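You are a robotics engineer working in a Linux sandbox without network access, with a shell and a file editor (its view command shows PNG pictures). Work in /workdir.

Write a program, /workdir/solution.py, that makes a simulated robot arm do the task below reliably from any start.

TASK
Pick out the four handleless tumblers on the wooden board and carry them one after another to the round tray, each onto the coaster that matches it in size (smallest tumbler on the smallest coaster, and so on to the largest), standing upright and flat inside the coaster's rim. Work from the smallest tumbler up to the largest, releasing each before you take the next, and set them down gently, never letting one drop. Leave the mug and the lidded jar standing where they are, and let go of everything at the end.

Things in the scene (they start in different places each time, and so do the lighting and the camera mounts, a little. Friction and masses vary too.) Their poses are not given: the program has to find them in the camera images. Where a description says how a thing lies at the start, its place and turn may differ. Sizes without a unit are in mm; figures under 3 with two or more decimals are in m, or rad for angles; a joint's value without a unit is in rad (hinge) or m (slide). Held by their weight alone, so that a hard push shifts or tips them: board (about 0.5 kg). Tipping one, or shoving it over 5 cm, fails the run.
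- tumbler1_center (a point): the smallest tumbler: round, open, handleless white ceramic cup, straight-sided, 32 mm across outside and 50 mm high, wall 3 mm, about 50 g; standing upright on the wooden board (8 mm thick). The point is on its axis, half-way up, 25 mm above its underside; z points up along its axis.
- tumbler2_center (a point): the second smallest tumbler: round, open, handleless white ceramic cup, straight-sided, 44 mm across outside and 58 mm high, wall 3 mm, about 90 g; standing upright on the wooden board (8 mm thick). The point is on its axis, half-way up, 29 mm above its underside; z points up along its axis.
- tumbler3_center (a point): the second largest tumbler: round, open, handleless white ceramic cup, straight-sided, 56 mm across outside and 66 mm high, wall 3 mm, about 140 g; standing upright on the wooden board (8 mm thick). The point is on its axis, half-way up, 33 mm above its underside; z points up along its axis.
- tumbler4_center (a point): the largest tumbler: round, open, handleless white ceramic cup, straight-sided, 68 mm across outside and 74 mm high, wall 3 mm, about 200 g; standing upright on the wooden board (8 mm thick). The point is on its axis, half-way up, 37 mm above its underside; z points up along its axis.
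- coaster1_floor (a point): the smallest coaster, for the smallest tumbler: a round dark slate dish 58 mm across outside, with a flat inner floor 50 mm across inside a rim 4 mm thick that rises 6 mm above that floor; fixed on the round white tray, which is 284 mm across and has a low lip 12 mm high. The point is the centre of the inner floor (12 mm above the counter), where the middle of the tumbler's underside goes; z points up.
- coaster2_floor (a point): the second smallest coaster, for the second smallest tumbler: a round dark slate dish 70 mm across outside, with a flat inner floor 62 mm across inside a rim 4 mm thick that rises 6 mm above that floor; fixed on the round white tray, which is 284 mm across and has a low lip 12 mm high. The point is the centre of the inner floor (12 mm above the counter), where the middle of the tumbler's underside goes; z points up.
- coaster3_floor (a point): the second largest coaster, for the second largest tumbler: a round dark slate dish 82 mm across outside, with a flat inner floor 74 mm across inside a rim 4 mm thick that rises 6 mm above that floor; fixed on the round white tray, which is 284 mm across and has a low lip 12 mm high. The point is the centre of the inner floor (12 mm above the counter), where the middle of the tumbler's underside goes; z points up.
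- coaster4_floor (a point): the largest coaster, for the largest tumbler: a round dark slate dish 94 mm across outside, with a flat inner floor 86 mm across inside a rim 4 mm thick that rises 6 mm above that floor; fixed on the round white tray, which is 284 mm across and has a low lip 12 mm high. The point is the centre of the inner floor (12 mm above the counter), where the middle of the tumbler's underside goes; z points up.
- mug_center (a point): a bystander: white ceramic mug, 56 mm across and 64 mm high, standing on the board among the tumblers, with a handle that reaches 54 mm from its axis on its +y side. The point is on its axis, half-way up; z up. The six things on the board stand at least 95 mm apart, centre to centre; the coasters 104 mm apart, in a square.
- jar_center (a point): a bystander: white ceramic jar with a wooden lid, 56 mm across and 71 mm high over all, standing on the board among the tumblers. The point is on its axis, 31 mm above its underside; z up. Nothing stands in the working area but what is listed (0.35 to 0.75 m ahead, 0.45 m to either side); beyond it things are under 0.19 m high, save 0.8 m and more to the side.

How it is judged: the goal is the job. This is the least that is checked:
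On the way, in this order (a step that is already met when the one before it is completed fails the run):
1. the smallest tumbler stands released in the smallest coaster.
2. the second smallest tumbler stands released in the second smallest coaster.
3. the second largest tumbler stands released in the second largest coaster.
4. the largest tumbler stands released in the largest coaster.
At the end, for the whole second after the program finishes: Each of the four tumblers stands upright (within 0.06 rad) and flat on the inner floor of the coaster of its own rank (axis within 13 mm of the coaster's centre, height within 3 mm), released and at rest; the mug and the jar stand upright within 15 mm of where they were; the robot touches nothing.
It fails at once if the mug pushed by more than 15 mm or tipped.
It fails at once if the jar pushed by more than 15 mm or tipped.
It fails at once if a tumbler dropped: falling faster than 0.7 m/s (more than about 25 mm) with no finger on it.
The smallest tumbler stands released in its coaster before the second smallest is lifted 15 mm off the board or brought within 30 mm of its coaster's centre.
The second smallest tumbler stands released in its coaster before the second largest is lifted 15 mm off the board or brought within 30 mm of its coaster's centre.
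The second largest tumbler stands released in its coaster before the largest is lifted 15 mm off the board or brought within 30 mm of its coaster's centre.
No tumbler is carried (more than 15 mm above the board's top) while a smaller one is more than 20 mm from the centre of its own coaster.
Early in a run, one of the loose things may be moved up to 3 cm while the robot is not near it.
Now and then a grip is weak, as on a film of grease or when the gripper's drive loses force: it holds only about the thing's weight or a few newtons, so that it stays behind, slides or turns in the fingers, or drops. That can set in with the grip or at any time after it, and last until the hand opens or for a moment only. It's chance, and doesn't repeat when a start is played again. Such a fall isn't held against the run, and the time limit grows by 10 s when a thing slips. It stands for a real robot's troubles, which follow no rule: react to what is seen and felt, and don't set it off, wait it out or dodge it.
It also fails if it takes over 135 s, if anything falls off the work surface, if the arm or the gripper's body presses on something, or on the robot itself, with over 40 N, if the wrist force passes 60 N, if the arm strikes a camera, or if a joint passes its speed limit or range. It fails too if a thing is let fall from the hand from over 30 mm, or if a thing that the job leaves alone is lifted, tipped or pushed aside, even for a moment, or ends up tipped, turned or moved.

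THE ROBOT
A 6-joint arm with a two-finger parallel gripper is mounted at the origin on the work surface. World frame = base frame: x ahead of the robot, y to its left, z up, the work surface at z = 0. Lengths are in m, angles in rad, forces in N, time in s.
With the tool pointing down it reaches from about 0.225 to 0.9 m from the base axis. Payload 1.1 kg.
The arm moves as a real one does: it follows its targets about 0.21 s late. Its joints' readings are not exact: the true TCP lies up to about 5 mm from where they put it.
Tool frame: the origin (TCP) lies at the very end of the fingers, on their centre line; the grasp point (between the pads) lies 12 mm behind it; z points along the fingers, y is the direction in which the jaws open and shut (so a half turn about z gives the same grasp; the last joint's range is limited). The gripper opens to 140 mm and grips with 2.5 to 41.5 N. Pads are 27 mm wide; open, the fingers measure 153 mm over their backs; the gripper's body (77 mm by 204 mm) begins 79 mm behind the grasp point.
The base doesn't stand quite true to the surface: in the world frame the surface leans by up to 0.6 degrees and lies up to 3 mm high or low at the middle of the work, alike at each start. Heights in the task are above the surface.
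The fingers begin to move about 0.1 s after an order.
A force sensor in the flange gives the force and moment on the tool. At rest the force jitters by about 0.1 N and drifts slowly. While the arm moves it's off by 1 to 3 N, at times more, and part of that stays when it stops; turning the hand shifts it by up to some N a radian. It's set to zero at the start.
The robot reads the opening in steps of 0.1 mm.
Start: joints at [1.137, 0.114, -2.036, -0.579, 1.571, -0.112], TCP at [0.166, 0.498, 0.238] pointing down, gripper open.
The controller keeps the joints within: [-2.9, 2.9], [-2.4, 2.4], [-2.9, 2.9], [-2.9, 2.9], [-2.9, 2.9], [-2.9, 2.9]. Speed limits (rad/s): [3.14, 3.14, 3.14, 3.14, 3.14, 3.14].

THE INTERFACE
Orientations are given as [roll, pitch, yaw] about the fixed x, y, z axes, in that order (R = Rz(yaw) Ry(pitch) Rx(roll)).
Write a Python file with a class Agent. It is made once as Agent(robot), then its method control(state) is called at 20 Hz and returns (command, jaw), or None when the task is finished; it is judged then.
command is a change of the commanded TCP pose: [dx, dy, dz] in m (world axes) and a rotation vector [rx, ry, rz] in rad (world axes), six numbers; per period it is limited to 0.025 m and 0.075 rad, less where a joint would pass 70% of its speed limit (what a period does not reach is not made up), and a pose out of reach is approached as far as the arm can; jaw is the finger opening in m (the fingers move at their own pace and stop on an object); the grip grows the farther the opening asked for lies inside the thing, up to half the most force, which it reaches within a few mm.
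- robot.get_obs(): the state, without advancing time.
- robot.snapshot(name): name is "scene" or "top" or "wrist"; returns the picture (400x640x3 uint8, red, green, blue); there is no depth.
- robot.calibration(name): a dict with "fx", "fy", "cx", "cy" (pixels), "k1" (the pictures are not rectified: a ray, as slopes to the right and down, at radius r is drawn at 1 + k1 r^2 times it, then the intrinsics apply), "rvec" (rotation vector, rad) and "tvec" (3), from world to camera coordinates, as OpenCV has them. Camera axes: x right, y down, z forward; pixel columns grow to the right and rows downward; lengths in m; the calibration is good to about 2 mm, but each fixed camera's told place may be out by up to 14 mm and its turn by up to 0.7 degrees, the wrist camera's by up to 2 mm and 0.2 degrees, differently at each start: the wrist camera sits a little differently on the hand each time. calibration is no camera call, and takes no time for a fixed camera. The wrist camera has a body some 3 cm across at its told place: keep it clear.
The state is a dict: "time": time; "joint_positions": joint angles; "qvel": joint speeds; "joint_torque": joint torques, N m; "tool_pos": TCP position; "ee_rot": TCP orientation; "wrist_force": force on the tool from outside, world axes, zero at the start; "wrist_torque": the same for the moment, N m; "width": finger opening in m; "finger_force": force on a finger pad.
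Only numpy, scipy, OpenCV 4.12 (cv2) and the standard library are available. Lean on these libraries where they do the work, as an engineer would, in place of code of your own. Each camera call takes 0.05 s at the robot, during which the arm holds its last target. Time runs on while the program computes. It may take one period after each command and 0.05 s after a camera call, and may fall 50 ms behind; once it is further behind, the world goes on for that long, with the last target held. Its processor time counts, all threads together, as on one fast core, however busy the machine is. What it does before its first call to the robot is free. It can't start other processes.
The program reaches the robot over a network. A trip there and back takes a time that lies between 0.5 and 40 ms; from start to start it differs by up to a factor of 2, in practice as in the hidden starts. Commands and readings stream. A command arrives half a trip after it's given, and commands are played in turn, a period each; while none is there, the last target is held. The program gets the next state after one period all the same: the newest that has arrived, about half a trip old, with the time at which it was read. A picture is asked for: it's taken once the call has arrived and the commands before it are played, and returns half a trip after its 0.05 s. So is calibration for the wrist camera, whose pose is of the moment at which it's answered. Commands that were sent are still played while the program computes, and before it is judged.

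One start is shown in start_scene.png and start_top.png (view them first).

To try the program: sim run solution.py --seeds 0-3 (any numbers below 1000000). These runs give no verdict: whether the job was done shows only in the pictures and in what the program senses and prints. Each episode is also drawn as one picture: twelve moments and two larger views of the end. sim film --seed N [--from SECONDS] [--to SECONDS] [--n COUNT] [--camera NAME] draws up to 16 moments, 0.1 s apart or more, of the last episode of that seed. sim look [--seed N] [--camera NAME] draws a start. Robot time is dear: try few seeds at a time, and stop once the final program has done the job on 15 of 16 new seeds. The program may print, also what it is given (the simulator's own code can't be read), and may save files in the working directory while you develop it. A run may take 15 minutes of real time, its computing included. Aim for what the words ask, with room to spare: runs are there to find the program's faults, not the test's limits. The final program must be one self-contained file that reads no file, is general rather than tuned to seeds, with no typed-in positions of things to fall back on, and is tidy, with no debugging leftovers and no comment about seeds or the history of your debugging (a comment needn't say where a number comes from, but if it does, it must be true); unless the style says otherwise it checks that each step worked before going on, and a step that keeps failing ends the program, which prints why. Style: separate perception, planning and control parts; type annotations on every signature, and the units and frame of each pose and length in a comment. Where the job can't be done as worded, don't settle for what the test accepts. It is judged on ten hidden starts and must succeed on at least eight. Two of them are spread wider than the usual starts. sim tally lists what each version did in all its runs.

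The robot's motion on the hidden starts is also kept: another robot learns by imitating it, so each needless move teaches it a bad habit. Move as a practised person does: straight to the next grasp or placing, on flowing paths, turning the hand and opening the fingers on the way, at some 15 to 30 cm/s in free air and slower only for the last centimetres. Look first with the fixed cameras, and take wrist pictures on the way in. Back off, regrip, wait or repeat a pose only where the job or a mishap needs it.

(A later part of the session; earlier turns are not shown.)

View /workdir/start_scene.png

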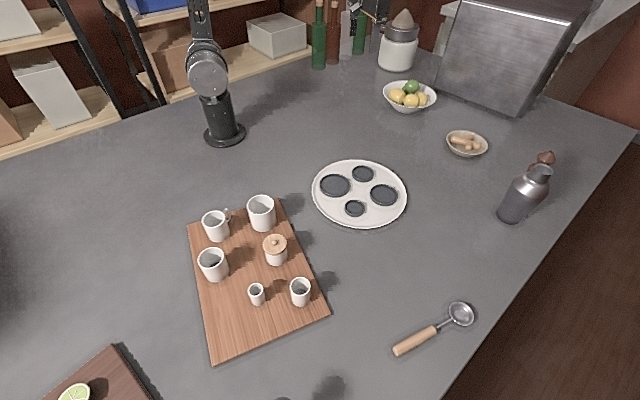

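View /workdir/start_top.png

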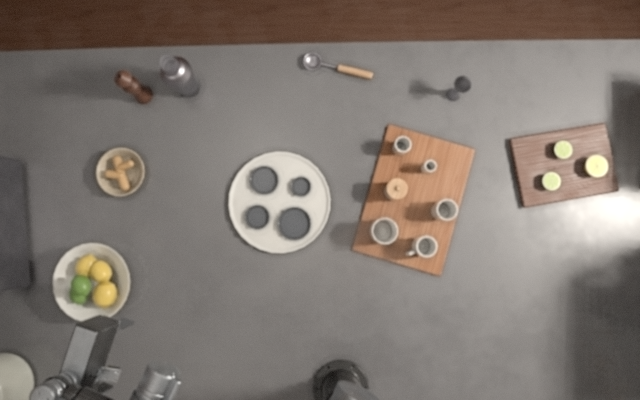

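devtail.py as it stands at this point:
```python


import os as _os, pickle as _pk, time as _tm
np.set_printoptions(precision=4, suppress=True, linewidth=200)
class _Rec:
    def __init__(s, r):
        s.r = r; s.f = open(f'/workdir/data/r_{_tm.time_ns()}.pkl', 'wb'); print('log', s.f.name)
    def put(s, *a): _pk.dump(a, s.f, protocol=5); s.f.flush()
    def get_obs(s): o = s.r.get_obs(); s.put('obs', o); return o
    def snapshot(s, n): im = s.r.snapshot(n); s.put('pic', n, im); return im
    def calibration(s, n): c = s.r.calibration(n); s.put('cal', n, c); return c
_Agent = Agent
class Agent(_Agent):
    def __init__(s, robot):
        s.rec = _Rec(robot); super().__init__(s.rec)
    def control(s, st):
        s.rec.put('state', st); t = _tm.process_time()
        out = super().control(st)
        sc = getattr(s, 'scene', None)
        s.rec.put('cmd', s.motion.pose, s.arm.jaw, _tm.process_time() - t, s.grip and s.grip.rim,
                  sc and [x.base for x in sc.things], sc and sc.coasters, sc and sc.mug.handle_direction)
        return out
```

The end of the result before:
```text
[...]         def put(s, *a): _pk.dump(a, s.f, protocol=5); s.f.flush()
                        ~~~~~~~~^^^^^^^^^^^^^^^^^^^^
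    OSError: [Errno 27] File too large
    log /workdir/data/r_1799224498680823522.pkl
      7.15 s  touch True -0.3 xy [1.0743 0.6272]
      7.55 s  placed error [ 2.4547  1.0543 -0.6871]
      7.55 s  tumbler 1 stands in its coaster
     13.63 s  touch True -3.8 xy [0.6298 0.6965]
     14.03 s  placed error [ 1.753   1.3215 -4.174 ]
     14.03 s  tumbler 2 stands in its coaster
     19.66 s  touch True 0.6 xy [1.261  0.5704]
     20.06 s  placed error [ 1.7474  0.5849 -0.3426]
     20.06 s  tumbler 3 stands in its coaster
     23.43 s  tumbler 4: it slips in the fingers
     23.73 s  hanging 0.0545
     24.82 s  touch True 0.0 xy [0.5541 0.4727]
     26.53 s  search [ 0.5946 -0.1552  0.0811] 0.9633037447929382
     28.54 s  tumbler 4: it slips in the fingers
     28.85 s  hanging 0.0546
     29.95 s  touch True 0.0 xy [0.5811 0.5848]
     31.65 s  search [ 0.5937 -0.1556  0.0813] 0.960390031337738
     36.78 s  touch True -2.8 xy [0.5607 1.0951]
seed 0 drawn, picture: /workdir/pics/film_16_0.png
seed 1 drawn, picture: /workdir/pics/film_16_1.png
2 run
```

```bash
cd /workdir; wc -l src/*; ls -la data/r_*; df -h /workdir | tail -1; python3 - <<'E'
s=open('devtail.py').read()
s=s.replace("s.put('pic', n, im); return im","s.k = getattr(s, 'k', 0) + 1; p = f'{s.f.name}_{s.k}.npy'; np.save(p, im); s.put('pic', n, p); return im")
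open('devtail.py','w').write(s)
E
cat > lg.py <<'E'
import pickle,glob,sys,cv2,numpy as np
exec(open('/workdir/solution.py').read())
np.set_printoptions(precision=4,suppress=True,linewidth=220)
def load(key):
    f=open([x for x in glob.glob('/workdir/data/r_*.pkl') if key in x][0],'rb'); E=[]
    while True:
        try: E.append(pickle.load(f))
        except Exception: break
    rows=[];pics=[];cal={};S={}
    for i,e in enumerate(E):
        if e[0] in('state','obs'): S[e[1]['time']]=e[1]; last=e[1]
        if e[0]=='state': st=e[1]
        if e[0]=='cmd': rows.append((st,*e[1:]))
        if e[0]=='cal': cal[e[1]]=e[2]
        if e[0]=='pic' and i+1<len(E): pics.append(dict(n=e[1],im=e[2],t=E[i+1][1]['time']-.05 if e[1]=='wrist' else last['time'],row=len(rows)))
    return rows,pics,cal,S
def img(p): return np.load(p['im']) if isinstance(p['im'],str) else p['im']
def view(p,cal,S):
    if p['n']!='wrist': return View.fixed(img(p),cal[p['n']]),None,None
    T=np.array(sorted(S)); P=np.array([S[t]['tool_pos'] for t in T]); Q=Slerp(T,Rotation.from_euler('xyz',[S[t]['ee_rot'] for t in T]))
    c=cal['wrist']; C=Rotation.from_rotvec(c['rvec']); mt=C*Q(T[0]); ms=C.apply(P[0])+c['tvec']
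    tips=np.array([np.interp(p['t'],T,P[:,i]) for i in range(3)]); turn=Q(p['t']); rot=(mt*turn.inv()).as_matrix()
    v=View(img(p),c,rot,ms-rot@tips); v.hide_hand(tips,turn,np.interp(p['t'],T,[S[t]['width'] for t in T])); return v,tips,turn
def sheet(I,n=4,name='/workdir/m.png'):
    I=I+[I[0]*0]*(-len(I)%n); cv2.imwrite(name,np.vstack([np.hstack(I[i:i+n]) for i in range(0,len(I),n)])[...,::-1])
if __name__=='__main__':
    rows,pics,cal,S=load(sys.argv[1]); a,b=map(float,sys.argv[2:4])
    for st,pose,jaw,cpu,rim,*_ in rows:
        if a<=st['time']<=b: print(f"{st['time']:.2f}",pose,st['tool_pos'],f"{jaw:.3f} {st['width']:.4f} {st['finger_force']:.1f}",st['wrist_force'].round(1),f'{cpu:.3f}')
    I=[]
    for p in pics:
        if a<=p['t']<=b:
            im=img(p).copy(); im=im[80:380,100:500].copy() if p['n']=='wrist' else cv2.resize(im,(400,300)); cv2.putText(im,f"{p['t']:.2f}",(5,20),0,.6,(0,255,0),2); I.append(im)
    if I: sheet(I[:20])
E
python3 lg.py 888802 3.3 7.5; cp m.png m1.png;  python3 lg.py 823522 22.4 24
```

View /workdir/m1.png

View /workdir/m.png

```text
   83 src/a_head.py
  381 src/b_perc.py
  224 src/c_plan.py
  358 src/d_ctrl.py
 1046 total
-rw-r--r-- 1 agent agent 67108864 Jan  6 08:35 data/r_1799224498680823522.pkl
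-rw-r--r-- 1 agent agent 47481461 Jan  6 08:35 data/r_1799224498680888802.pkl
/dev/vda        252G  1.9G   80G   3% /
3.34 [0.4652 0.1639 0.02   1.249  0.    ] [0.4651 0.1642 0.0265] 0.024 0.0520 0.0 [-0.4 -0.2 -0.7] 0.000
3.39 [0.4652 0.1639 0.02   1.249  0.    ] [0.4653 0.1643 0.0245] 0.024 0.0520 0.0 [-0.6 -0.  -0. ] 0.000
3.44 [0.4652 0.1639 0.02   1.249  0.    ] [0.4656 0.1644 0.0234] 0.024 0.0520 0.0 [-0.6  0.1 -0. ] 0.000
3.49 [0.4652 0.1639 0.02   1.249  0.    ] [0.4659 0.1645 0.0229] 0.024 0.0472 0.0 [-0.8  0.6  0.2] 0.000
3.54 [0.4652 0.1639 0.02   1.249  0.    ] [0.466  0.1645 0.0226] 0.024 0.0386 0.0 [-0.6  0.5 -0. ] 0.000
3.59 [0.4652 0.1639 0.0208 1.249  0.    ] [0.4662 0.1645 0.0224] 0.024 0.0308 20.8 [-1.8  0.5  2.8] 0.006
3.64 [0.4652 0.1639 0.0255 1.249  0.    ] [0.4664 0.1646 0.0224] 0.024 0.0308 20.7 [-1.7 -0.1  3.2] 0.010
3.74 [0.4652 0.1639 0.0316 1.249  0.    ] [0.4665 0.1646 0.0224] 0.024 0.0308 20.7 [-1.9 -0.2  4.2] 0.001
3.79 [0.4652 0.1639 0.04   1.249  0.    ] [0.4664 0.1646 0.0224] 0.024 0.0308 20.7 [0.1 0.2 0.5] 0.000
3.84 [0.4652 0.1639 0.0499 1.249  0.    ] [0.4654 0.1644 0.0227] 0.024 0.0308 20.7 [-0.3 -0.  -1.1] 0.000
3.89 [0.4652 0.1639 0.065  1.249  0.    ] [0.4645 0.1642 0.0248] 0.024 0.0308 20.7 [ 0.   0.2 -1.9] 0.000
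3.94 [0.465  0.1632 0.0766 1.249  0.    ] [0.464  0.164  0.0292] 0.024 0.0308 20.7 [-0.6  0.7 -2.3] 0.019
4.04 [0.4644 0.161  0.0814 1.249  0.    ] [0.4637 0.164  0.0437] 0.024 0.0308 20.7 [-0.4  0.1 -0.4] 0.001
4.09 [0.4632 0.1566 0.0838 1.249  0.    ] [0.4644 0.1641 0.052 ] 0.024 0.0308 20.7 [ 0.   0.1 -0.7] 0.001
4.14 [0.4603 0.1452 0.0845 1.249  0.    ] [0.4646 0.1641 0.06  ] 0.024 0.0308 20.7 [-0.2 -0.4 -1. ] 0.000
4.19 [0.4568 0.1286 0.0845 1.249  0.    ] [0.4646 0.1633 0.0673] 0.024 0.0308 20.7 [ 0.2  0.1 -0.4] 0.015
4.29 [0.4547 0.1155 0.0845 1.249  0.    ] [0.4644 0.1575 0.0784] 0.024 0.0308 20.7 [-0.2  0.9 -0.1] 0.000
4.34 [0.4531 0.1019 0.0845 1.249  0.    ] [0.4634 0.1526 0.0813] 0.024 0.0308 20.7 [-0.6  1.1 -0.9] 0.000
4.39 [0.4518 0.0818 0.0845 1.249  0.    ] [0.4616 0.1451 0.0828] 0.024 0.0308 20.7 [-0.6  1.9 -0.6] 0.000
4.44 [0.452  0.062  0.0835 1.249  0.    ] [0.4593 0.1356 0.0834] 0.024 0.0308 20.7 [ 0.   0.7 -0.5] 0.018
4.55 [0.4529 0.049  0.0803 1.249  0.    ] [0.4551 0.1101 0.0839] 0.024 0.0308 20.7 [ 0.4  0.9 -1.4] 0.000
4.60 [0.4544 0.0362 0.0748 1.249  0.    ] [0.4541 0.099  0.0841] 0.024 0.0308 20.7 [ 0.   1.3 -0.4] 0.000
4.65 [0.4579 0.0174 0.0641 1.249  0.    ] [0.4536 0.0872 0.084 ] 0.024 0.0308 20.7 [ 0.1  0.5 -0.7] 0.000
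4.70 [ 0.4628 -0.0011  0.0556  1.249   0.    ] [0.4538 0.0748 0.0831] 0.024 0.0308 20.7 [-0.9 -0.1  0.2] 0.015
4.80 [ 0.4668 -0.0133  0.0528  1.249   0.    ] [0.4563 0.0489 0.0773] 0.024 0.0308 20.7 [-0.5 -0.4 -0.7] 0.000
4.85 [ 0.4715 -0.0252  0.0521  1.249   0.    ] [0.4573 0.037  0.0727] 0.024 0.0308 20.7 [-0.4 -0.4 -0.9] 0.000
4.90 [ 0.4797 -0.0429  0.0521  1.249   0.    ] [0.4588 0.0249 0.0676] 0.024 0.0308 20.7 [-0.1 -0.2 -0.2] 0.000
4.95 [ 0.4893 -0.0601  0.0521  1.249   0.    ] [0.4606 0.0128 0.0626] 0.024 0.0308 20.7 [-0.1  0.5 -1.1] 0.016
5.05 [ 0.4965 -0.0714  0.0521  1.249   0.    ] [ 0.4675 -0.0121  0.056 ] 0.024 0.0308 20.7 [-0.3 -0.5 -1.4] 0.000
5.10 [ 0.5044 -0.0825  0.0521  1.249   0.    ] [ 0.4722 -0.0234  0.0546] 0.024 0.0308 20.7 [-1.9  0.7 -1.7] 0.000
5.15 [ 0.5168 -0.0983  0.0521  1.249   0.    ] [ 0.4776 -0.0348  0.0539] 0.024 0.0308 20.7 [-2.6 -0.1 -1.5] 0.000
5.20 [ 0.5282 -0.1112  0.0521  1.249   0.    ] [ 0.4836 -0.0464  0.0533] 0.024 0.0308 20.7 [-0.6 -0.4 -1.7] 0.027
5.30 [ 0.5341 -0.1174  0.0521  1.249   0.    ] [ 0.4982 -0.0697  0.0529] 0.024 0.0308 20.7 [ 0.9 -0.4 -1.3] 0.000
5.35 [ 0.5383 -0.1217  0.0521  1.249   0.    ] [ 0.5052 -0.08    0.0528] 0.024 0.0308 20.7 [-0.2  0.2  0.5] 0.000
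5.40 [ 0.5414 -0.1248  0.0521  1.249   0.    ] [ 0.5122 -0.0896  0.0526] 0.024 0.0308 20.7 [-1.   0.5 -2. ] 0.001
5.45 [ 0.542  -0.1253  0.0521  1.249   0.    ] [ 0.5191 -0.0984  0.0526] 0.024 0.0308 20.7 [-0.6  0.  -0.2] 0.026
5.55 [ 0.542  -0.1253  0.0521  1.249   0.    ] [ 0.5303 -0.112   0.0525] 0.024 0.0308 20.7 [0.1 0.4 0.5] 0.000
5.60 [ 0.542  -0.1253  0.0517  1.249   0.    ] [ 0.5339 -0.1164  0.0524] 0.024 0.0308 20.7 [-0.4  0.1 -0.3] 0.001
5.65 [ 0.542  -0.1253  0.0473  1.249   0.    ] [ 0.5365 -0.1193  0.0524] 0.024 0.0308 20.7 [-0.6 -0.1 -0.3] 0.000
5.70 [ 0.5415 -0.1258  0.04    1.249   0.    ] [ 0.5382 -0.1211  0.0525] 0.024 0.0308 20.7 [-0.2 -0.3 -0.7] 0.027
5.80 [ 0.5405 -0.1267  0.0382  1.249   0.    ] [ 0.5402 -0.1229  0.0513] 0.024 0.0308 20.7 [-0.2  0.4 -0.4] 0.000
5.85 [ 0.5396 -0.1276  0.041   1.249   0.    ] [ 0.5407 -0.1233  0.0497] 0.024 0.0308 20.7 [-0.1  0.5 -0.3] 0.001
5.90 [ 0.5393 -0.1279  0.0472  1.249   0.    ] [ 0.5411 -0.1238  0.0474] 0.024 0.0308 20.7 [-0.2 -0.6  0.3] 0.000
5.95 [ 0.5393 -0.1279  0.0541  1.249   0.    ] [ 0.541  -0.1244  0.0448] 0.024 0.0308 20.7 [ 0.6  0.  -0.7] 0.000
6.00 [ 0.5393 -0.1279  0.0597  1.249   0.    ] [ 0.5406 -0.125   0.0434] 0.024 0.0308 20.7 [ 0.3  0.7 -1. ] 0.000
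6.05 [ 0.5393 -0.1279  0.063   1.249   0.    ] [ 0.5403 -0.1257  0.0441] 0.024 0.0308 20.7 [-0.3  0.4 -1.1] 0.000
6.10 [ 0.5393 -0.1279  0.064   1.249   0.    ] [ 0.5398 -0.1261  0.0465] 0.024 0.0308 20.7 [-0.1  1.  -1.4] 0.000
6.15 [ 0.5393 -0.1279  0.0634  1.249   0.    ] [ 0.5394 -0.1264  0.0504] 0.024 0.0308 20.7 [-0.1  0.5 -0.7] 0.000
6.20 [ 0.5393 -0.1279  0.0625  1.249   0.    ] [ 0.5393 -0.1266  0.0548] 0.024 0.0308 20.7 [-0.  -0.1 -0.5] 0.000
6.25 [ 0.5393 -0.1279  0.0616  1.249   0.    ] [ 0.5396 -0.1268  0.0586] 0.024 0.0308 20.7 [-0.8  0.1 -0.5] 0.000
6.30 [ 0.5393 -0.1279  0.0607  1.249   0.    ] [ 0.54   -0.1271  0.0612] 0.024 0.0308 20.7 [-0.6  0.1 -0.3] 0.000
6.35 [ 0.5393 -0.1279  0.0598  1.249   0.    ] [ 0.5401 -0.1272  0.0625] 0.024 0.0308 20.7 [-0.1  0.5 -0.2] 0.000
6.40 [ 0.5393 -0.1279  0.0589  1.249   0.    ] [ 0.5399 -0.1272  0.0626] 0.024 0.0308 20.7 [-0.   0.2 -0.7] 0.000
6.45 [ 0.5393 -0.1279  0.058   1.249   0.    ] [ 0.5399 -0.1272  0.0625] 0.024 0.0308 20.7 [-0.   0.4 -0.4] 0.000
6.50 [ 0.5393 -0.1279  0.0571  1.249   0.    ] [ 0.5397 -0.1272  0.0621] 0.024 0.0308 20.7 [-0.4  0.3 -0.4] 0.000
6.55 [ 0.5393 -0.1279  0.0562  1.249   0.    ] [ 0.5395 -0.1271  0.0613] 0.024 0.0308 20.7 [-0.6 -0.  -0.8] 0.000
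6.60 [ 0.5393 -0.1279  0.0557  1.249   0.    ] [ 0.5396 -0.1272  0.0606] 0.024 0.0308 20.7 [-0.3  0.  -0.5] 0.000
6.65 [ 0.5393 -0.1279  0.0556  1.249   0.    ] [ 0.5398 -0.1272  0.0597] 0.024 0.0308 20.7 [-0.1  0.2 -0.6] 0.000
6.70 [ 0.5393 -0.1279  0.0556  1.249   0.    ] [ 0.5399 -0.1273  0.0589] 0.024 0.0308 20.7 [ 0.2  0.6 -0.4] 0.000
6.75 [ 0.5393 -0.1279  0.0556  1.249   0.    ] [ 0.54   -0.1273  0.0582] 0.024 0.0308 20.7 [-0.2  0.5 -0.4] 0.000
6.80 [ 0.5393 -0.1279  0.0556  1.249   0.    ] [ 0.5401 -0.1274  0.0576] 0.024 0.0308 20.7 [-0.6  0.4 -0.5] 0.000
6.85 [ 0.5393 -0.1279  0.0556  1.249   0.    ] [ 0.54   -0.1274  0.0572] 0.024 0.0308 20.7 [-0.2  0.4 -0.6] 0.000
6.90 [ 0.5393 -0.1279  0.0556  1.249   0.    ] [ 0.5399 -0.1273  0.0569] 0.024 0.0308 20.7 [-0.7  0.4 -0.1] 0.000
6.95 [ 0.5393 -0.1279  0.0556  1.249   0.    ] [ 0.5398 -0.1273  0.0567] 0.024 0.0308 20.7 [-0.6  0.6 -0.2] 0.001
7.00 [ 0.5393 -0.1279  0.0556  1.249   0.    ] [ 0.5398 -0.1273  0.0566] 0.052 0.0308 20.7 [-0.6  0.7 -0.5] 0.001
7.05 [ 0.5393 -0.1279  0.0556  1.249   0.    ] [ 0.5398 -0.1273  0.0565] 0.052 0.0308 20.7 [-0.5  0.3 -0.4] 0.000
7.10 [ 0.5393 -0.1279  0.0556  1.249   0.    ] [ 0.5397 -0.1273  0.0565] 0.052 0.0308 20.7 [-0.6  0.7 -0.4] 0.000
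7.15 [ 0.5393 -0.1279  0.056   1.249   0.    ] [ 0.5398 -0.1273  0.0565] 0.052 0.0356 0.0 [-0.6  0.5 -0. ] 0.000
7.20 [ 0.5393 -0.1279  0.058   1.249   0.    ] [ 0.5398 -0.1273  0.0566] 0.052 0.0442 0.0 [-0.5  0.7 -0.1] 0.000
7.25 [ 0.5393 -0.1279  0.0625  1.249   0.    ] [ 0.5398 -0.1273  0.0565] 0.052 0.0492 0.0 [-0.5  0.5 -0.2] 0.000
7.30 [ 0.5393 -0.1279  0.0724  1.249   0.    ] [ 0.5398 -0.1273  0.0566] 0.052 0.0511 0.0 [-0.4  0.6 -0.2] 0.000
7.35 [ 0.5392 -0.1273  0.0812  1.249   0.    ] [ 0.5396 -0.1272  0.0569] 0.052 0.0517 0.0 [ 0.1  0.5 -0.1] 0.016
7.45 [ 0.5389 -0.1252  0.0844  1.249   0.    ] [ 0.5382 -0.1267  0.0613] 0.052 0.0520 0.0 [-0.2  0.3 -1.2] 0.000
7.50 [ 0.5383 -0.1211  0.0855  1.249   0.    ] [ 0.5383 -0.1268  0.0656] 0.052 0.0520 0.0 [-0.1  0.6 -0.4] 0.000
22.43 [ 0.5956 -0.1549  0.0349  1.4584  0.    ] [ 0.5973 -0.1535  0.0845] 0.088 0.0880 0.0 [1.5 0.6 0.5] 0.011
22.52 [ 0.5956 -0.1549  0.033   1.4584  0.    ] [ 0.5968 -0.1537  0.0649] 0.088 0.0880 0.0 [1.  0.7 0.4] 0.000
22.57 [ 0.5956 -0.1549  0.0325  1.4584  0.    ] [ 0.5962 -0.1535  0.056 ] 0.088 0.0880 0.0 [1.7 2.2 0.1] 0.000
22.62 [ 0.5956 -0.1549  0.0325  1.4584  0.    ] [ 0.5959 -0.1535  0.0488] 0.088 0.0880 0.0 [0.7 0.9 0.1] 0.000
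22.68 [ 0.5956 -0.1549  0.0325  1.4584  0.    ] [ 0.5957 -0.1535  0.0432] 0.088 0.0880 0.0 [ 1.5  1.  -0.1] 0.000
22.73 [ 0.5956 -0.1549  0.0325  1.4584  0.    ] [ 0.5956 -0.1535  0.0394] 0.060 0.0880 0.0 [ 1.6  0.7 -0.1] 0.000
22.77 [ 0.5956 -0.1549  0.0325  1.4584  0.    ] [ 0.5957 -0.1537  0.0371] 0.060 0.0880 0.0 [1.8 1.1 0.5] 0.000
22.82 [ 0.5956 -0.1549  0.0325  1.4584  0.    ] [ 0.5959 -0.1538  0.0359] 0.060 0.0880 0.0 [1.5 1.  0.4] 0.000
22.88 [ 0.5956 -0.1549  0.0325  1.4584  0.    ] [ 0.5962 -0.154   0.0353] 0.060 0.0832 0.0 [1.4 1.5 0.7] 0.000
22.93 [ 0.5956 -0.1549  0.0325  1.4584  0.    ] [ 0.5964 -0.1541  0.0351] 0.060 0.0746 0.0 [1.5 1.5 0.6] 0.000
22.98 [ 0.5956 -0.1549  0.0332  1.4584  0.    ] [ 0.5966 -0.1542  0.035 ] 0.060 0.0670 20.8 [-0.6  2.   5.4] 0.005
23.02 [ 0.5956 -0.1549  0.0372  1.4584  0.    ] [ 0.5967 -0.1542  0.035 ] 0.060 0.0670 20.7 [-0.7  2.2  4.8] 0.016
23.12 [ 0.5956 -0.1549  0.0428  1.4584  0.    ] [ 0.5967 -0.1542  0.035 ] 0.060 0.0670 20.7 [-0.7  2.3  4.8] 0.000
23.18 [ 0.5956 -0.1549  0.0509  1.4584  0.    ] [ 0.5967 -0.1542  0.035 ] 0.060 0.0670 20.7 [-0.1  2.2  3.7] 0.000
23.23 [ 0.5956 -0.1549  0.0611  1.4584  0.    ] [ 0.596  -0.1541  0.0351] 0.060 0.0670 20.8 [ 2.2  1.1 -2.3] 0.000
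23.27 [ 0.5956 -0.1549  0.0731  1.4584  0.    ] [ 0.5946 -0.1536  0.0361] 0.060 0.0670 20.8 [ 0.8  1.4 -3.2] 0.000
23.32 [ 0.5956 -0.1549  0.092   1.4584  0.    ] [ 0.5938 -0.1534  0.0395] 0.060 0.0670 20.8 [ 0.3  1.  -3.8] 0.000
23.38 [ 0.5956 -0.1549  0.092   1.4584  0.    ] [ 0.5933 -0.1532  0.0455] 0.060 0.0670 20.8 [ 0.7  0.7 -3.7] 0.020
23.48 [ 0.5956 -0.1549  0.092   1.4584  0.    ] [ 0.5938 -0.1534  0.0645] 0.060 0.0670 20.8 [ 1.3  1.  -2.5] 0.000
23.52 [ 0.5956 -0.1549  0.092   1.4584  0.    ] [ 0.5951 -0.1539  0.0746] 0.060 0.0670 20.8 [ 1.5  1.1 -2.2] 0.000
23.57 [ 0.5956 -0.1549  0.092   1.4584  0.    ] [ 0.5959 -0.1542  0.082 ] 0.060 0.0670 20.8 [ 0.8  1.3 -0.9] 0.000
23.62 [ 0.5956 -0.1549  0.092   1.4584  0.    ] [ 0.5961 -0.1543  0.0864] 0.060 0.0670 20.8 [ 1.1  0.4 -1.5] 0.000
23.68 [ 0.5956 -0.1549  0.0911  1.4584  0.    ] [ 0.5958 -0.1542  0.0886] 0.060 0.0670 20.8 [ 1.1  0.9 -2. ] 0.016
23.77 [ 0.5956 -0.1549  0.0884  1.4584  0.    ] [ 0.5951 -0.1539  0.0899] 0.060 0.0670 20.8 [ 1.3  1.1 -2.6] 0.000
23.82 [ 0.5956 -0.1549  0.0832  1.4584  0.    ] [ 0.5951 -0.1539  0.0902] 0.060 0.0670 20.8 [ 1.8  0.7 -2.7] 0.000
23.88 [ 0.5956 -0.1549  0.0758  1.4584  0.    ] [ 0.5951 -0.154   0.0903] 0.060 0.0670 20.8 [ 1.5  0.9 -2.6] 0.000
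23.93 [ 0.5956 -0.1549  0.0668  1.4584  0.    ] [ 0.5952 -0.154   0.09  ] 0.060 0.0670 20.8 [ 1.1  0.9 -2.4] 0.000
23.98 [ 0.5956 -0.1549  0.0576  1.4584  0.    ] [ 0.5961 -0.1543  0.0889] 0.060 0.0670 20.8 [ 1.5  1.8 -1.4] 0.000
```

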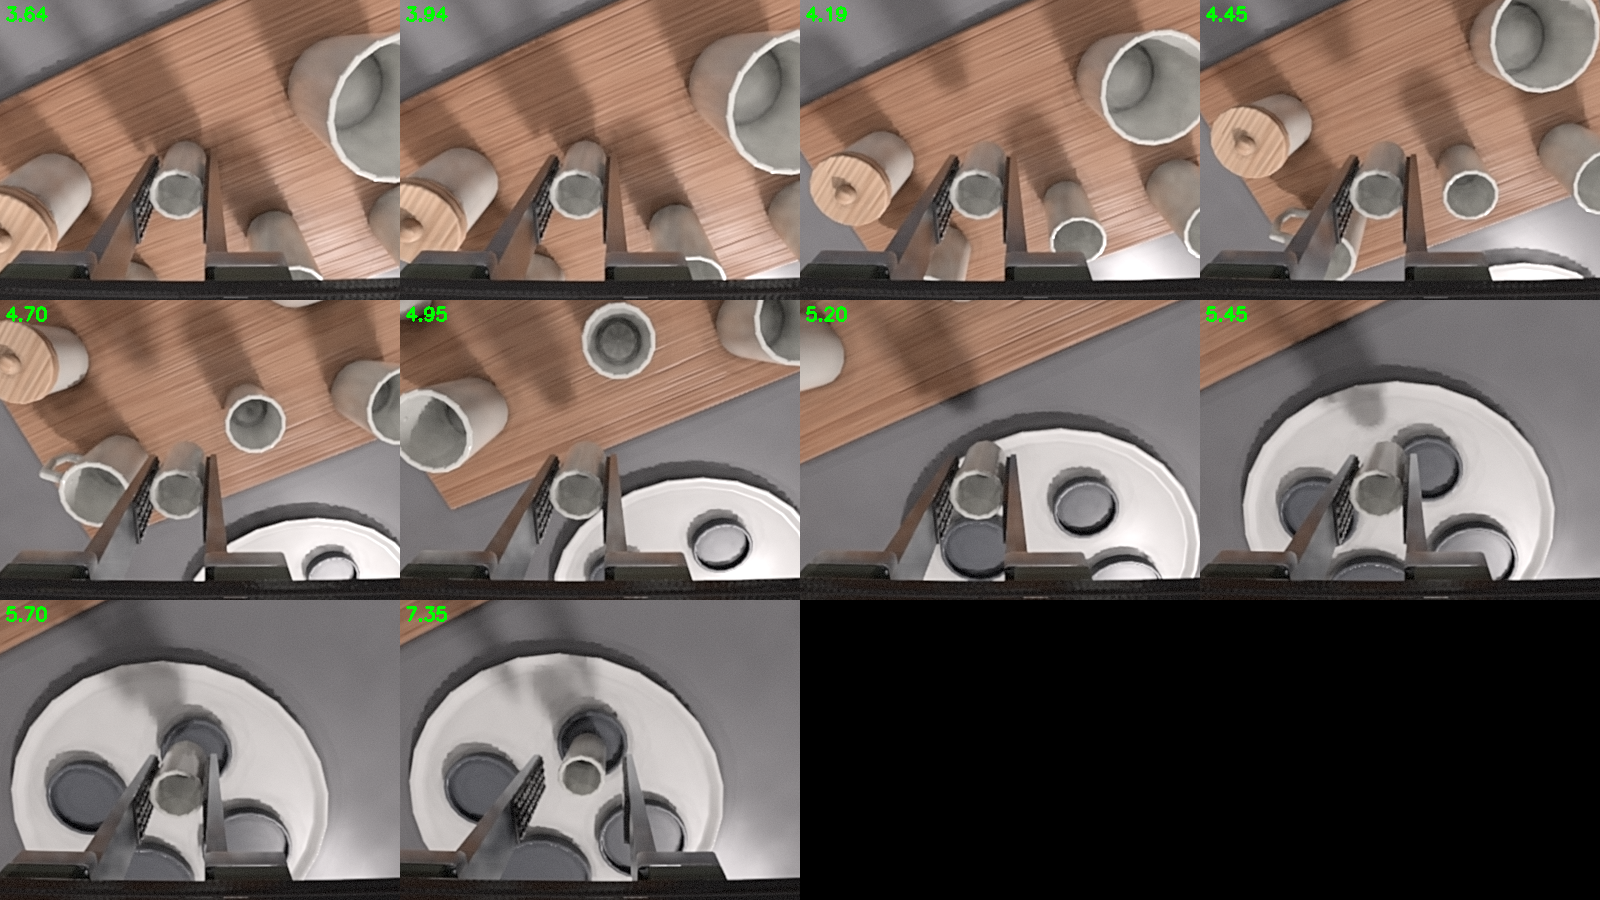

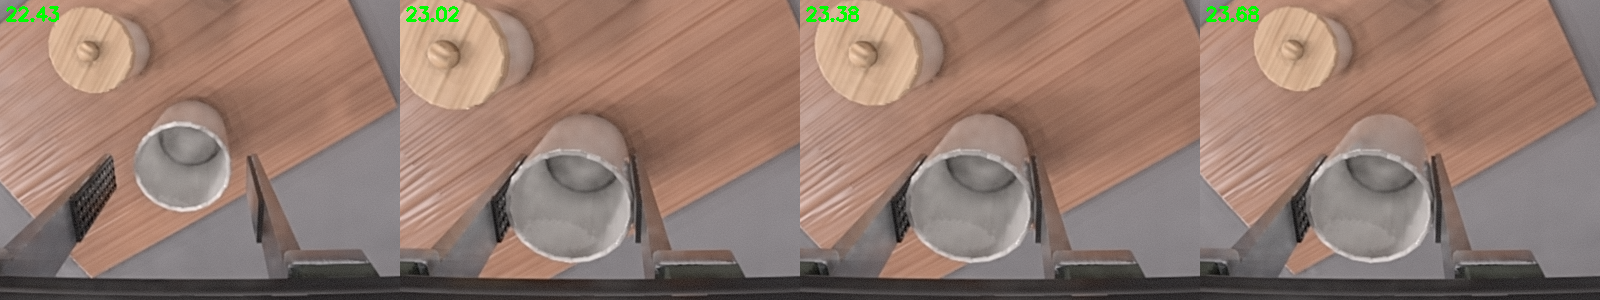

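```bash
cd /workdir; cat > t3.py <<'E'
from lg import *
for key in sys.argv[1:]:
    rows,pics,cal,S=load(key)
    for p in pics:
        if p['n']!='wrist' or p['row']>=len(rows) or rows[p['row']][4] is None: continue
        st=rows[p['row']][0]; k=int(round((st['width']-.031)/.012)); th=Thing(*TUMBLER_SIZES[k],np.zeros(3))
        v,tips,turn=view(p,cal,S); rim=rows[p['row']-1][4]
        if rim is None: continue
        e=tips+turn.apply(rim)
        sc=[best_place(*top_map(v,th,e-UP*s,np.full(2,.007),.0007)) for s in np.arange(0,.75*th.height,.007)]
        f=fit_rim(v,th,sc[0][0])
        print(f"{p['t']:.2f}",k,1e3*rim,np.array([s[1] for s in sc]).round(2),None if f is None else (1e3*turn.inv().apply(f-tips)).round(1))
E
python3 t3.py 888802 823522 | awk 'NR<45 || NR%2==0'
```

```text
3.64 0 [ -1.1995  -0.     -31.1589] [0.71 0.66 0.24 0.17 0.19 0.22] [ -0.7  -0.  -32.6]
3.94 0 [ -1.5603  -0.2397 -31.1609] [0.69 0.63 0.27 0.2  0.23 0.24] [ -0.6  -0.  -32.8]
4.19 0 [ -1.5603  -0.2397 -31.1609] [0.7  0.66 0.28 0.2  0.15 0.17] [ -0.5   0.1 -32.9]
4.45 0 [ -1.5603  -0.2397 -31.1609] [0.69 0.65 0.26 0.2  0.19 0.17] [ -0.8   0.  -32.4]
4.70 0 [ -1.5603  -0.2397 -31.1609] [0.64 0.6  0.26 0.15 0.16 0.14] [ -0.9   0.1 -32.4]
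4.95 0 [ -1.5603  -0.2397 -31.1609] [0.64 0.59 0.21 0.16 0.2  0.23] [ -0.7  -0.1 -32.9]
5.20 0 [ -1.5603  -0.2397 -31.1609] [0.68 0.65 0.25 0.22 0.4  0.37] [ -0.2   0.1 -33.7]
5.45 0 [ -1.5603  -0.2397 -31.1609] [0.41 0.37 0.21 0.23 0.23 0.24] [ -1.6  -0.2 -30.9]
5.70 0 [ -1.5603  -0.2397 -31.1609] [0.36 0.33 0.23 0.28 0.36 0.38] [ -1.8  -0.2 -30.7]
9.21 1 [ -0.7791  -0.     -38.9343] [0.82 0.57 0.4  0.18 0.16 0.17 0.24] [ -1.3   0.  -39.5]
9.51 1 [ -1.6785  -0.0929 -38.9373] [0.81 0.55 0.38 0.28 0.16 0.24 0.28] [ -1.1  -0.  -39.9]
9.76 1 [ -1.6785  -0.0929 -38.9373] [0.81 0.88 0.45 0.4  0.13 0.15 0.22] [ -1.7  -0.1 -34.6]
10.01 1 [ -1.6785  -0.0929 -38.9373] [0.81 0.87 0.45 0.39 0.15 0.14 0.18] [ -1.6  -0.  -34.7]
10.26 1 [ -1.6785  -0.0929 -38.9373] [0.62 0.63 0.31 0.39 0.16 0.18 0.18] [ -1.8  -0.2 -34.3]
10.51 1 [ -1.6785  -0.0929 -38.9373] [0.75 0.76 0.43 0.35 0.19 0.21 0.29] [ -1.8  -0.  -34.6]
10.77 1 [ -1.6785  -0.0929 -38.9373] [0.6  0.61 0.34 0.29 0.23 0.29 0.35] [ -2.    0.2 -34. ]
11.02 1 [ -1.6785  -0.0929 -38.9373] [0.58 0.6  0.36 0.27 0.23 0.21 0.32] [ -1.7   0.3 -34.4]
14.38 2 [ -0.4649  -0.     -42.4234] [0.94 0.49 0.4  0.42 0.15 0.17 0.16 0.2 ] [ -0.4   0.2 -42.6]
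14.67 2 [ -0.532    0.2041 -42.4232] [0.93 0.48 0.39 0.43 0.16 0.17 0.17 0.19] [ -0.3   0.2 -42.8]
14.92 2 [ -0.532    0.2041 -42.4232] [0.94 0.47 0.42 0.43 0.15 0.19 0.21 0.2 ] [ -0.5   0.2 -42.5]
15.17 2 [ -0.532    0.2041 -42.4232] [0.94 0.48 0.41 0.45 0.14 0.18 0.2  0.21] [ -0.    0.2 -43.5]
15.42 2 [ -0.532    0.2041 -42.4232] [0.8  0.41 0.4  0.42 0.14 0.11 0.13 0.21] [ -0.4   0.1 -42.7]
15.67 2 [ -0.532    0.2041 -42.4232] [0.73 0.37 0.39 0.45 0.14 0.13 0.16 0.17] [ -0.6   0.1 -42.2]
15.92 2 [ -0.532    0.2041 -42.4232] [0.86 0.42 0.4  0.42 0.22 0.24 0.22 0.34] [ -0.4   0.2 -42.7]
16.18 2 [ -0.532    0.2041 -42.4232] [0.68 0.37 0.37 0.41 0.18 0.24 0.24 0.3 ] [ -0.9   0.2 -41.8]
20.28 3 [ -0.6868  -0.     -46.1531] [0.67 0.4  0.41 0.37 0.14 0.13 0.17 0.16] [ -0.7   0.2 -45.8]
20.58 3 [ -0.4997   0.3081 -46.1519] [0.62 0.42 0.4  0.39 0.13 0.14 0.15 0.2 ] [ -0.6   0.2 -45.9]
20.84 3 [ -0.4997   0.3081 -46.1519] [0.62 0.4  0.4  0.37 0.11 0.11 0.12 0.15] [ -0.8   0.3 -45.7]
21.09 3 [ -0.4997   0.3081 -46.1519] [0.62 0.38 0.4  0.36 0.12 0.11 0.11 0.13] [ -0.8   0.2 -45.7]
21.34 3 [ -0.4997   0.3081 -46.1519] [0.62 0.41 0.4  0.38 0.1  0.11 0.1  0.13] None
21.59 3 [ -0.4997   0.3081 -46.1519] [0.56 0.37 0.39 0.37 0.12 0.11 0.14 0.12] [ -0.8   0.4 -45.7]
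21.84 3 [ -0.4997   0.3081 -46.1519] [0.61 0.41 0.42 0.37 0.12 0.12 0.14 0.14] None
22.09 3 [ -0.4997   0.3081 -46.1519] [0.56 0.39 0.38 0.33 0.17 0.18 0.23 0.25] None
22.34 3 [ -0.4997   0.3081 -46.1519] [0.41 0.29 0.37 0.3  0.22 0.19 0.25 0.25] [ -1.2   0.3 -45. ]
22.59 3 [ -0.4997   0.3081 -46.1519] [0.6  0.41 0.38 0.32 0.21 0.22 0.26 0.27] None
4.53 0 [ -0.3265  -0.     -29.769 ] [0.72 0.72 0.53 0.29 0.19 0.2 ] [  0.1  -2.3 -30.4]
4.84 0 [ -0.227   -2.4022 -29.7782] [0.73 0.73 0.53 0.24 0.21 0.22] [ -0.2  -2.3 -29.9]
5.09 0 [ -0.227   -2.4022 -29.7782] [0.76 0.73 0.52 0.26 0.25 0.26] [ -0.2  -2.3 -29.8]
5.34 0 [ -0.227   -2.4022 -29.7782] [0.75 0.73 0.51 0.27 0.28 0.26] [ -0.3  -2.2 -29.6]
5.59 0 [ -0.227   -2.4022 -29.7782] [0.76 0.75 0.52 0.25 0.25 0.26] [ -0.4  -2.4 -29.5]
5.84 0 [ -0.227   -2.4022 -29.7782] [0.75 0.7  0.51 0.22 0.21 0.24] [  0.   -2.3 -30.2]
6.10 0 [ -0.227   -2.4022 -29.7782] [0.69 0.64 0.46 0.25 0.2  0.25] [ -0.5  -2.5 -29.5]
6.35 0 [ -0.227   -2.4022 -29.7782] [0.74 0.67 0.49 0.28 0.25 0.23] [ -0.2  -2.3 -29.9]
10.21 1 [ -0.5508  -0.     -39.4315] [0.89 0.7  0.47 0.35 0.18 0.19 0.27] [ -1.1  -2.4 -39.5]
10.77 1 [ -1.122   -2.428  -39.4392] [0.9  0.64 0.47 0.35 0.19 0.27 0.33] [ -1.1  -2.5 -39.4]
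11.27 1 [ -1.122   -2.428  -39.4392] [0.87 0.67 0.41 0.3  0.16 0.22 0.29] [ -1.1  -2.5 -39.5]
11.77 1 [ -1.122   -2.428  -39.4392] [0.91 0.69 0.41 0.29 0.14 0.23 0.29] [ -1.1  -2.5 -39.5]
12.27 1 [ -1.122   -2.428  -39.4392] [0.88 0.69 0.4  0.21 0.17 0.25 0.25] [ -1.   -2.4 -39.7]
12.78 1 [ -1.122   -2.428  -39.4392] [0.65 0.53 0.37 0.22 0.17 0.37 0.4 ] [ -0.6  -2.6 -40.2]
17.20 2 [ -0.6247  -2.0546 -42.911 ] [0.89 0.63 0.46 0.29 0.18 0.22 0.23 0.23] [ -0.8  -2.3 -42.5]
17.70 2 [ -0.6247  -2.0546 -42.911 ] [0.88 0.55 0.45 0.23 0.17 0.17 0.18 0.19] [ -1.2  -2.3 -41.8]
18.20 2 [ -0.6247  -2.0546 -42.911 ] [0.88 0.6  0.48 0.28 0.15 0.22 0.21 0.21] [ -1.2  -2.2 -42.1]
18.71 2 [ -0.6247  -2.0546 -42.911 ] [0.81 0.55 0.36 0.24 0.16 0.18 0.14 0.18] [ -1.4  -2.4 -41.8]
23.02 3 [ -0.9961  -0.     -46.0806] [0.54 0.41 0.45 0.37 0.14 0.16 0.17 0.19] None
23.68 3 [ -0.9961  -0.     -46.0806] [0.57 0.42 0.46 0.36 0.15 0.2  0.21 0.22] None
28.49 3 [ -0.8772  -0.     -46.147 ] [0.56 0.43 0.47 0.39 0.17 0.17 0.17 0.19] [ -1.1  -3.2 -45.5]
33.27 3 [ -0.8697  -0.     -46.0986] [0.55 0.41 0.44 0.37 0.15 0.16 0.18 0.19] None
33.87 3 [ -0.8697  -0.     -46.0986] [0.56 0.41 0.48 0.38 0.15 0.23 0.21 0.22] None
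34.37 3 [ -0.8697  -0.     -46.0986] [0.55 0.37 0.42 0.37 0.15 0.14 0.14 0.19] None
34.88 3 [ -0.8697  -0.     -46.0986] [0.54 0.33 0.36 0.3  0.14 0.18 0.17 0.15] [ -1.2  -2.8 -45.6]
35.38 3 [ -0.8697  -0.     -46.0986] [0.48 0.29 0.31 0.25 0.18 0.16 0.21 0.21] None
35.88 3 [ -0.8697  -0.     -46.0986] [0.39 0.32 0.33 0.3  0.2  0.24 0.28 0.29] None
```

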